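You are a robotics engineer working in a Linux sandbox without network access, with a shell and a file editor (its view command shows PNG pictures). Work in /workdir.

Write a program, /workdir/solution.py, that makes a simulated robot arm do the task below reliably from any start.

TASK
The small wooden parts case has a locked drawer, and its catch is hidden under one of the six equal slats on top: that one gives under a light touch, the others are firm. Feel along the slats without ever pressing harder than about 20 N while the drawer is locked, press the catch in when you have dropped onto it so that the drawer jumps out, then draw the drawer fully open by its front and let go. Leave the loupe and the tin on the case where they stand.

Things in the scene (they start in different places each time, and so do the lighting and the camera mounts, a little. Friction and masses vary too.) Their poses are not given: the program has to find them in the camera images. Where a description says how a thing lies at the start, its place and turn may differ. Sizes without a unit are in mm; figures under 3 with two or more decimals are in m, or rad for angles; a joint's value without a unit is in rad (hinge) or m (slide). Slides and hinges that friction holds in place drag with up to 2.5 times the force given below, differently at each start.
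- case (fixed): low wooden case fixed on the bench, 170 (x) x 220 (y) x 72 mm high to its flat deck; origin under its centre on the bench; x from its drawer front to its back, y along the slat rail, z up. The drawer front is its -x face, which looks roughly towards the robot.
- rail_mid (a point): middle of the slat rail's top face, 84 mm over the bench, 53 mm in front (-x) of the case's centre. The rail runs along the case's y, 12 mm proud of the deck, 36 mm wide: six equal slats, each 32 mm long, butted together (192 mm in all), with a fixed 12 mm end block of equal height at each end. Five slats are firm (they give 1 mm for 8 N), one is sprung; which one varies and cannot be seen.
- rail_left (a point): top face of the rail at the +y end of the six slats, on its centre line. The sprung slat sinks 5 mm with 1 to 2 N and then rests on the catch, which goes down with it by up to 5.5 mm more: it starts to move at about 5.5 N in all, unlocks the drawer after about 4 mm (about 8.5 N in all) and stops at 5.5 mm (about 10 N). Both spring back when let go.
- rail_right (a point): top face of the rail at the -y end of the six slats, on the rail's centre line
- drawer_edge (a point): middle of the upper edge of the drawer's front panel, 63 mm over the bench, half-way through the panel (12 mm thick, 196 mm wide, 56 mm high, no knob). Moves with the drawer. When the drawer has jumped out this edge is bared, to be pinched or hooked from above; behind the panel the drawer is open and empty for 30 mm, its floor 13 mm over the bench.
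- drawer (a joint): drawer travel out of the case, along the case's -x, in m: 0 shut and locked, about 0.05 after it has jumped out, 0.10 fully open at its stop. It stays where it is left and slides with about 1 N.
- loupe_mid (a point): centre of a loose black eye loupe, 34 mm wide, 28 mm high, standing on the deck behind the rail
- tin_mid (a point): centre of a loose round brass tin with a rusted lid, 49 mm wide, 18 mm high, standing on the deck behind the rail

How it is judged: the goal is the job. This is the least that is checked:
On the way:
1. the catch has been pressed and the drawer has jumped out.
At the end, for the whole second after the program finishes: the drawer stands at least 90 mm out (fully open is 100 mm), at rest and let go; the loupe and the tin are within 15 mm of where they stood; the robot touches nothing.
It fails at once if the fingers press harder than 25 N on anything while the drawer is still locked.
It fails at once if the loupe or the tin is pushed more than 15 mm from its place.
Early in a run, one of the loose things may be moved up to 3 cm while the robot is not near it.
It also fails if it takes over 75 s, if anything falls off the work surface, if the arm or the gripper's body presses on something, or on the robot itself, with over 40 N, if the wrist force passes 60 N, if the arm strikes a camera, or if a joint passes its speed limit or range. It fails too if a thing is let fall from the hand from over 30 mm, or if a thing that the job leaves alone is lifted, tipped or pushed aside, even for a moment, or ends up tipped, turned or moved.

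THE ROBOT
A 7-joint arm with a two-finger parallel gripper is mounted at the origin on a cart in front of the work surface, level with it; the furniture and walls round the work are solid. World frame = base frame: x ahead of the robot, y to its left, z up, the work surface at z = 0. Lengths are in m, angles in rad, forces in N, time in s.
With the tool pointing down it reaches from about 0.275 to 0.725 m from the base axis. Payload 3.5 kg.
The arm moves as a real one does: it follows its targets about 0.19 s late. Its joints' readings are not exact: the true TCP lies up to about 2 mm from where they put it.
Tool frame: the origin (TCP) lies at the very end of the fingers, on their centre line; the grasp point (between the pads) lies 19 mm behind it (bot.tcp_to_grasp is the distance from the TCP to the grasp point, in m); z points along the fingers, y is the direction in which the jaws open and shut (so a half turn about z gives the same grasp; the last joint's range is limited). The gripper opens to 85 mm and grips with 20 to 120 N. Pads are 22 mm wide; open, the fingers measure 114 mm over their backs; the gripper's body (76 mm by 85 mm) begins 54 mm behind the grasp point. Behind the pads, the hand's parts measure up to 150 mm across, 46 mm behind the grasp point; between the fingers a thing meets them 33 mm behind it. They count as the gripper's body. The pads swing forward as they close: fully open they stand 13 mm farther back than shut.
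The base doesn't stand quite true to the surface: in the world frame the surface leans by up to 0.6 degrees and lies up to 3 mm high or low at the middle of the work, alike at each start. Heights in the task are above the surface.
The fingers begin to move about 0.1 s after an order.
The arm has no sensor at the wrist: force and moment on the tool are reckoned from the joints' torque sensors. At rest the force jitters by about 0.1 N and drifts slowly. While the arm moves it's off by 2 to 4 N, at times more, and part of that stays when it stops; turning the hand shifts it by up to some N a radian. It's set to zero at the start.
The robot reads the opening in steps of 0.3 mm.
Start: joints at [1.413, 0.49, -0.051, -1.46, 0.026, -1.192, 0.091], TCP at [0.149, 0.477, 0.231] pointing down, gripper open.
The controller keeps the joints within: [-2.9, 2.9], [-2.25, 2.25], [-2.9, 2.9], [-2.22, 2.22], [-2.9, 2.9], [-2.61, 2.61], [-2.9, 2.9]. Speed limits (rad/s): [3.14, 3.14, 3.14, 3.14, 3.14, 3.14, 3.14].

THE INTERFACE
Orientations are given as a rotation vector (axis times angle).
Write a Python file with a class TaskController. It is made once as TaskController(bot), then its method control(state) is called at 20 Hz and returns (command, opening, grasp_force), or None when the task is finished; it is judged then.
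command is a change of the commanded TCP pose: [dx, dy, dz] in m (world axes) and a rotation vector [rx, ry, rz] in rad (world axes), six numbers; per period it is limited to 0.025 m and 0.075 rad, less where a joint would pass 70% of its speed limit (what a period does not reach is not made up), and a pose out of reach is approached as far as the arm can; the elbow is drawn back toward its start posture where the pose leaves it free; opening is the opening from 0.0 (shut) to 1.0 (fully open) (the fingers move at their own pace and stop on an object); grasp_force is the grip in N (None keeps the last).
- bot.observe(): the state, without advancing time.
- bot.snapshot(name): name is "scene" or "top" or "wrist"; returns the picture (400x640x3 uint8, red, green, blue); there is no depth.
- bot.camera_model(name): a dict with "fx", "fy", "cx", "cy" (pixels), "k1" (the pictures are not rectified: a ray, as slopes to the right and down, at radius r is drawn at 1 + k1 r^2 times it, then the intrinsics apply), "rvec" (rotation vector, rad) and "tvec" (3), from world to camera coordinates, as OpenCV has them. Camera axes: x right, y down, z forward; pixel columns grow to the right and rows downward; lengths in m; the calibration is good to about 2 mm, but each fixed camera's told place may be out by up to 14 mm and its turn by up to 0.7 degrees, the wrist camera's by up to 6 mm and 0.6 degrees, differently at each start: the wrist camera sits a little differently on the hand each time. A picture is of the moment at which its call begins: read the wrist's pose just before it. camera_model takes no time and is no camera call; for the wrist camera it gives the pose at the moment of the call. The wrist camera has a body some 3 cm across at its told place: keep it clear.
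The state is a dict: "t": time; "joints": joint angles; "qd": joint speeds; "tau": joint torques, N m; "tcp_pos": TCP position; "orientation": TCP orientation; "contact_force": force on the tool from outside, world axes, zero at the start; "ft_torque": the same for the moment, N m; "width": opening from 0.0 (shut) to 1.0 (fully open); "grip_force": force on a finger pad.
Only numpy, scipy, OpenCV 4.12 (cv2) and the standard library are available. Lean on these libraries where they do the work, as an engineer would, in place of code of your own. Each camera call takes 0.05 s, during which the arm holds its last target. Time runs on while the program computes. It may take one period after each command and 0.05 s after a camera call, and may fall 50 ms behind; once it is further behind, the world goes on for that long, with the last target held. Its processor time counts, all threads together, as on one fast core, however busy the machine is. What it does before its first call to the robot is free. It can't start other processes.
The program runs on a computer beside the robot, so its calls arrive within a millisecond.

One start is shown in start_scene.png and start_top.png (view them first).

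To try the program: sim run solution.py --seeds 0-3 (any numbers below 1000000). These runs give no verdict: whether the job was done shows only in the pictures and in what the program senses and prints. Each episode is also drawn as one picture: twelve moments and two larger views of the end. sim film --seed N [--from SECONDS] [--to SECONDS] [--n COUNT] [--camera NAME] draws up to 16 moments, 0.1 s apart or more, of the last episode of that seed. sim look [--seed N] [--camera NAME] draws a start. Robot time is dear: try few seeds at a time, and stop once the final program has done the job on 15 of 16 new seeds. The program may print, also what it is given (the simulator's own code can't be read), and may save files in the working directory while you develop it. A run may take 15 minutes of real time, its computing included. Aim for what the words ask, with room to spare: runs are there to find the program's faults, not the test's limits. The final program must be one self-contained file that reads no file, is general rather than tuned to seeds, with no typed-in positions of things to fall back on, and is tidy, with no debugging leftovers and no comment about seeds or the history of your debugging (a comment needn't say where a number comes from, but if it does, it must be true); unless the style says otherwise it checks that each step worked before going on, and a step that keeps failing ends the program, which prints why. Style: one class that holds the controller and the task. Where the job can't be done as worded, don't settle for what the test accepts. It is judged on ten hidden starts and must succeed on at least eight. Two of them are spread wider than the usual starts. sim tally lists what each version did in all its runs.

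View /workdir/start_scene.png

View /workdir/start_top.png

```bash
cd /workdir; ls -la; sim --help; sim run --help; sim look --help; sim film --help; nproc
```

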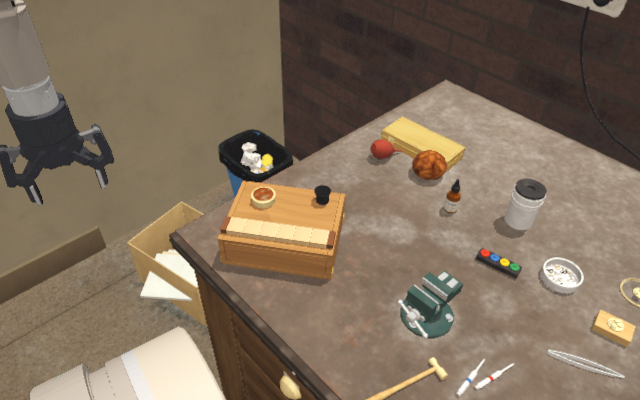

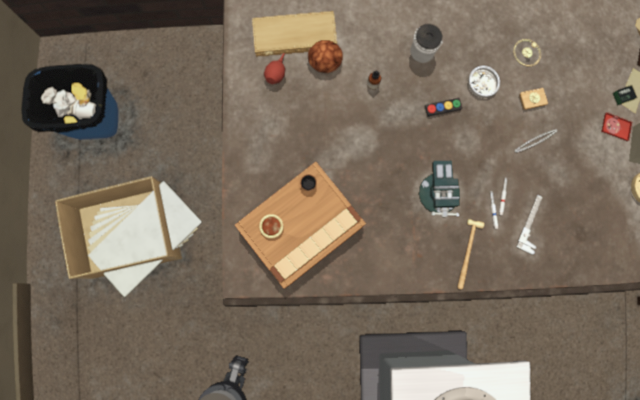

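```text
total 668
drwxr-xr-x  3 agent agent   4096 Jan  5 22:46 .
drwxr-xr-x 23 root  root    4096 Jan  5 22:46 ..
drwxr-xr-x  2 agent agent   4096 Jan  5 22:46 pics
-rw-r--r--  1 agent agent 358129 Jan  1  1970 start_scene.png
-rw-r--r--  1 agent agent 308261 Jan  1  1970 start_top.png
usage: sim [-h] {run,look,film,tally} ...

positional arguments:
  {run,look,film,tally}

options:
  -h, --help            show this help message and exit
usage: sim run [-h] [--seeds SEEDS] [--film] program

positional arguments:
  program

options:
  -h, --help     show this help message and exit
  --seeds SEEDS
  --film
usage: sim look [-h] [--seed SEED] [--camera CAMERA]

options:
  -h, --help       show this help message and exit
  --seed SEED
  --camera CAMERA
usage: sim film [-h] [--seed SEED] [--from START] [--to STOP] [--n N]
                [--camera CAMERA]

options:
  -h, --help       show this help message and exit
  --seed SEED
  --from START
  --to STOP
  --n N
  --camera CAMERA
4
```

```bash
cd /workdir; for s in 0 1 2 3 4 5 6 7; do sim look --seed $s --camera top; done; sim look --seed 0 --camera wrist;sim look --seed 1; ls pics; python3 -c "import cv2,scipy,matplotlib;print(1)"
```

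```text
picture: /workdir/pics/look_1.png
picture: /workdir/pics/look_2.png
picture: /workdir/pics/look_3.png
picture: /workdir/pics/look_4.png
picture: /workdir/pics/look_5.png
picture: /workdir/pics/look_6.png
picture: /workdir/pics/look_7.png
picture: /workdir/pics/look_8.png
picture: /workdir/pics/look_9.png
picture: /workdir/pics/look_10.png
look_1.png
look_10.png
look_2.png
look_3.png
look_4.png
look_5.png
look_6.png
look_7.png
look_8.png
look_9.png
Traceback (most recent call last):
  File "<string>", line 1, in <module>
    import cv2,scipy,matplotlib;print(1)
    ^^^^^^^^^^^^^^^^^^^^^^^^^^^
ModuleNotFoundError: No module named 'matplotlib'
```

```bash
cd /workdir; python3 -c "
import cv2,numpy as np
I=[cv2.imread(f'pics/look_{i}.png') for i in range(1,11)]
print([i.shape for i in I])
cv2.imwrite('m.png',np.vstack([np.hstack(I[3*k:3*k+3]) for k in range(3)]))"
```

View /workdir/m.png

```text
[(400, 640, 3), (400, 640, 3), (400, 640, 3), (400, 640, 3), (400, 640, 3), (400, 640, 3), (400, 640, 3), (400, 640, 3), (400, 640, 3), (400, 640, 3)]
```

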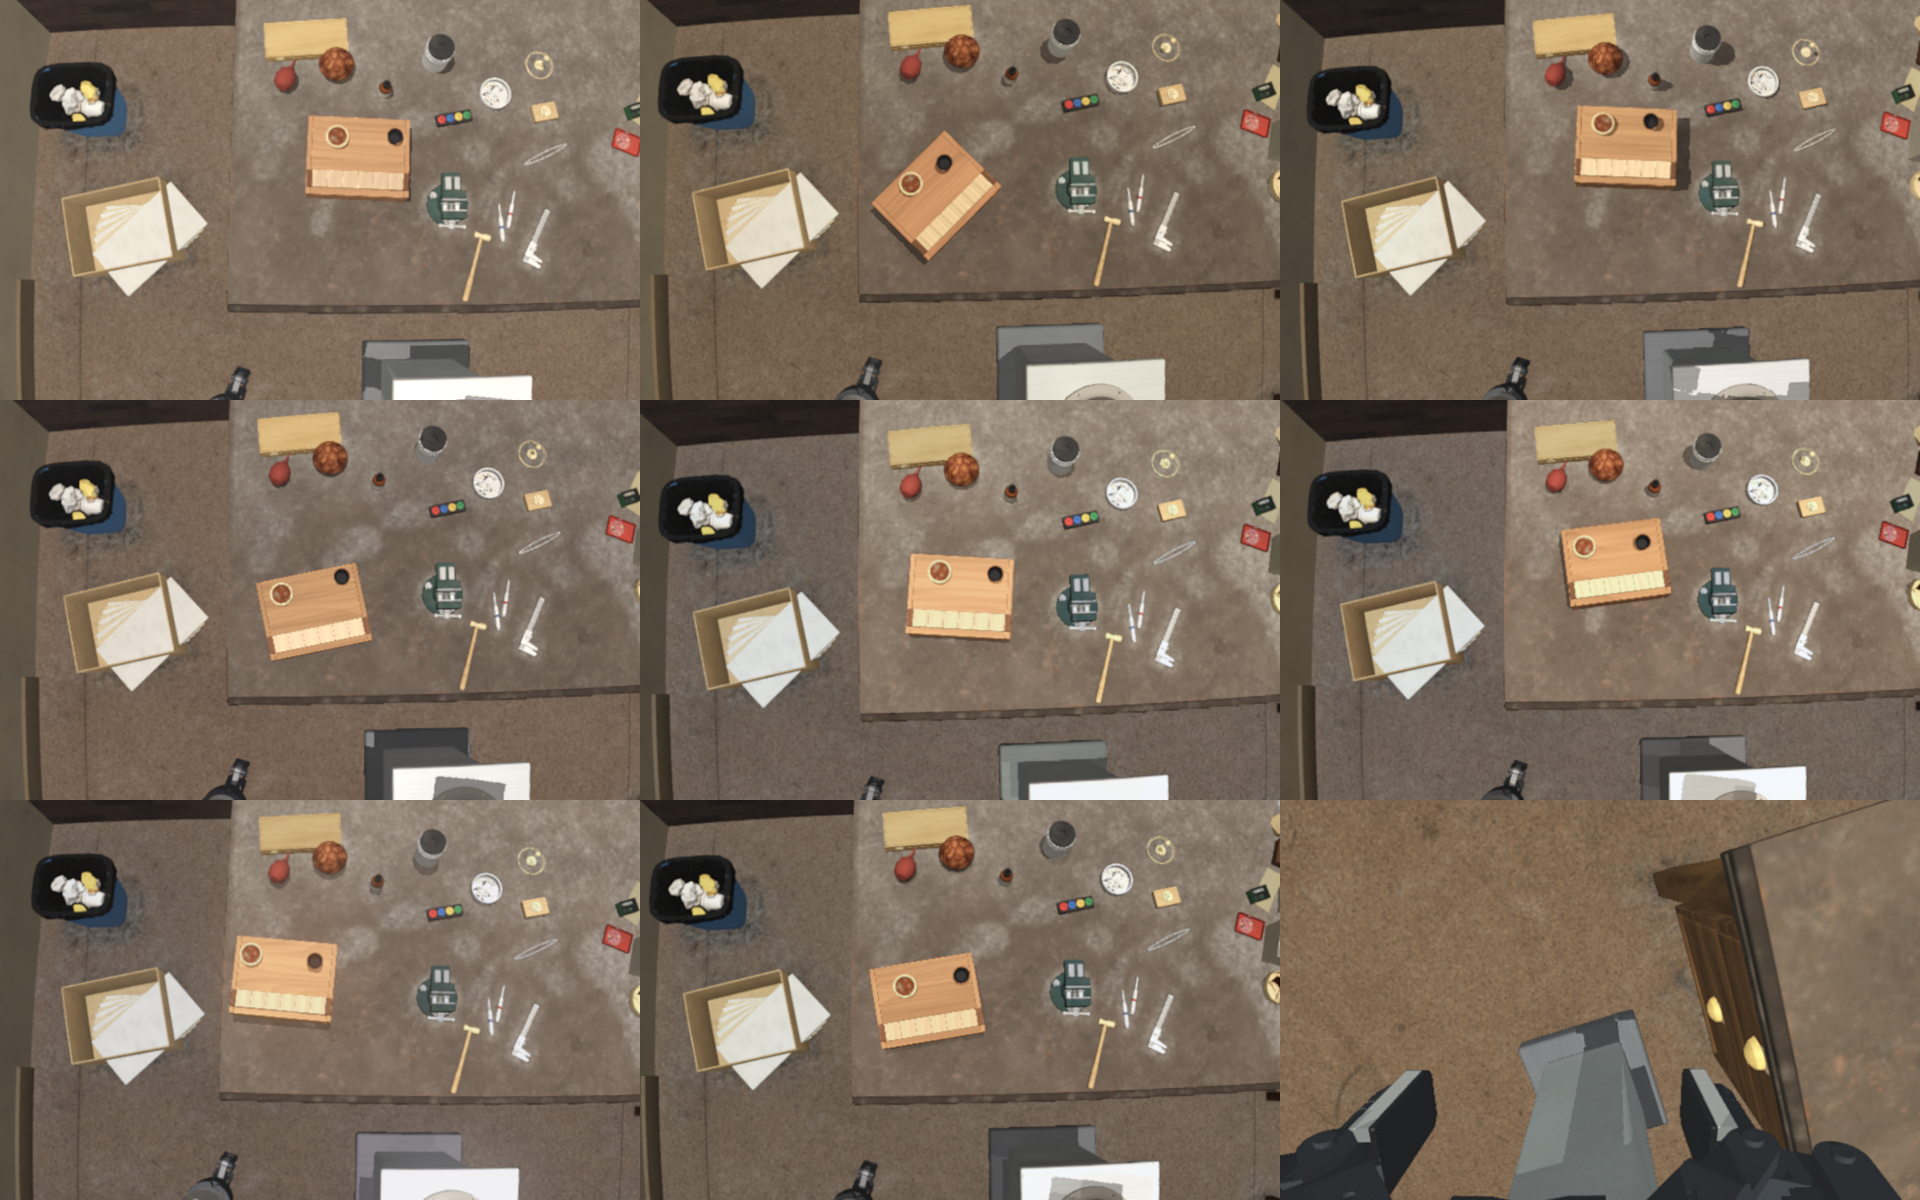

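```bash
cd /workdir; mkdir -p dev; cat > dev/p0.py <<'E'
import numpy as np, cv2, pickle
from scipy.spatial.transform import Rotation as R
class TaskController:
    def __init__(s,bot):
        s.bot=bot
    def control(s,st):
        print(st, s.bot.tcp_to_grasp)
        d={}
        Rt=R.from_rotvec(st['orientation']).as_matrix(); print(Rt)
        for n in ('top','scene','wrist'):
            m=s.bot.camera_model(n); d[n]=(m,s.bot.snapshot(n))
            Rc=R.from_rotvec(np.ravel(m['rvec'])).as_matrix(); c=-Rc.T@np.ravel(m['tvec'])
            print(n,m,c,Rc)
        print(Rt.T@(c-st['tcp_pos']), Rt.T@Rc.T)
        pickle.dump(d,open('dev/cam0.pkl','wb'))
        return None
E
sim run dev/p0.py --seeds 0; for s in $(seq 8 31); do sim look --seed $s --camera top >/dev/null; done;python3 -c "
import cv2,numpy as np
I=[cv2.imread(f'pics/look_{i}.png')[20:340,180:500] for i in range(11,35)]
cv2.imwrite('m.png',np.vstack([np.hstack(I[6*k:6*k+6]) for k in range(4)]))"
```

View /workdir/m.png

```text
seed 0: ran (1.45 s)
  peaks (forces smoothed over 0.04 s; joint_speed as a share of its limit): {'wrist_N': 0.06, 'joint_speed': 0.0}
  printed:
    {'t': 0.0, 'joints': array([ 1.41346953,  0.48994661, -0.04889623, -1.46019774,  0.02671097,
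           -1.19229456,  0.09110287]), 'qd': array([-0.00140243, -0.00168394, -0.00164004,  0.00054139,  0.00210654,
            0.00457379,  0.00049492]), 'tau': array([-3.19182361e-01, -7.51592207e+01, -7.64752221e+00,  2.71703961e+01,
           -1.98563402e+00, -8.84414905e-02,  9.93380951e-03]), 'tcp_pos': array([0.14786079, 0.47769117, 0.23099963]), 'orientation': array([-2.52885541e+00, -1.86198358e+00,  2.17973762e-03]), 'contact_force': array([0., 0., 0.]), 'ft_torque': array([-0.00234568, -0.00151728, -0.00352828]), 'grip_force': 0.0, 'width': 1.0002810304449647} 0.0187
    [[ 2.96906884e-01  9.54904690e-01 -1.82640556e-03]
     [ 9.54906349e-01 -2.96907133e-01  1.39230012e-04]
     [-4.09321445e-04 -1.78538461e-03 -9.99998322e-01]]
    top {'fx': 624.5075270814043, 'fy': 624.5075270814043, 'cx': 319.21532324583035, 'cy': 201.6386195117687, 'k1': -0.2422327919521797, 'rvec': array([ 2.15660131, -2.16362614,  0.12159802]), 'tvec': array([0.32803631, 0.5469321 , 1.3309092 ])} [0.39040081 0.32188662 1.38637588] [[-0.00304437 -0.99998895 -0.00358108]
     [-0.99329055  0.00343793 -0.11559441]
     [ 0.11560544  0.00320514 -0.99329004]]
    scene {'fx': 512.8101678470169, 'fy': 512.8101678470169, 'cx': 314.75654881601463, 'cy': 202.18528281254493, 'k1': 0.0011671190548160834, 'rvec': array([ 2.18398354, -0.94186264,  0.34360245]), 'tvec': array([-0.1425121 ,  0.4633869 ,  0.66551092])} [ 0.01586071 -0.22543957  0.79174954] [[ 0.69722998 -0.71585025 -0.03779912]
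     [-0.52334915 -0.47228487 -0.70926206]
     [ 0.48987347  0.51430091 -0.70393079]]
    wrist {'fx': 410.69820216547646, 'fy': 410.69820216547646, 'cx': 320.44655779450255, 'cy': 194.14436798838366, 'k1': -0.03787712244854182, 'rvec': array([-2.84061376,  0.4312855 ,  0.06231536]), 'tvec': array([-0.01553187,  0.44717875,  0.51106798])} [0.18437645 0.53722518 0.37255198] [[ 0.95483523 -0.29712611 -0.00239869]
     [-0.2856528  -0.92012769  0.2678946 ]
     [-0.08180558 -0.25511001 -0.96344524]]
    [ 0.06763322  0.01694018 -0.14161052] [[-2.29469699e-04 -9.63557709e-01 -2.67500448e-01]
     [ 9.99999786e-01 -5.70230724e-05 -6.52427427e-04]
     [ 6.13397780e-04 -2.67500540e-01  9.63557515e-01]]
1 run
```

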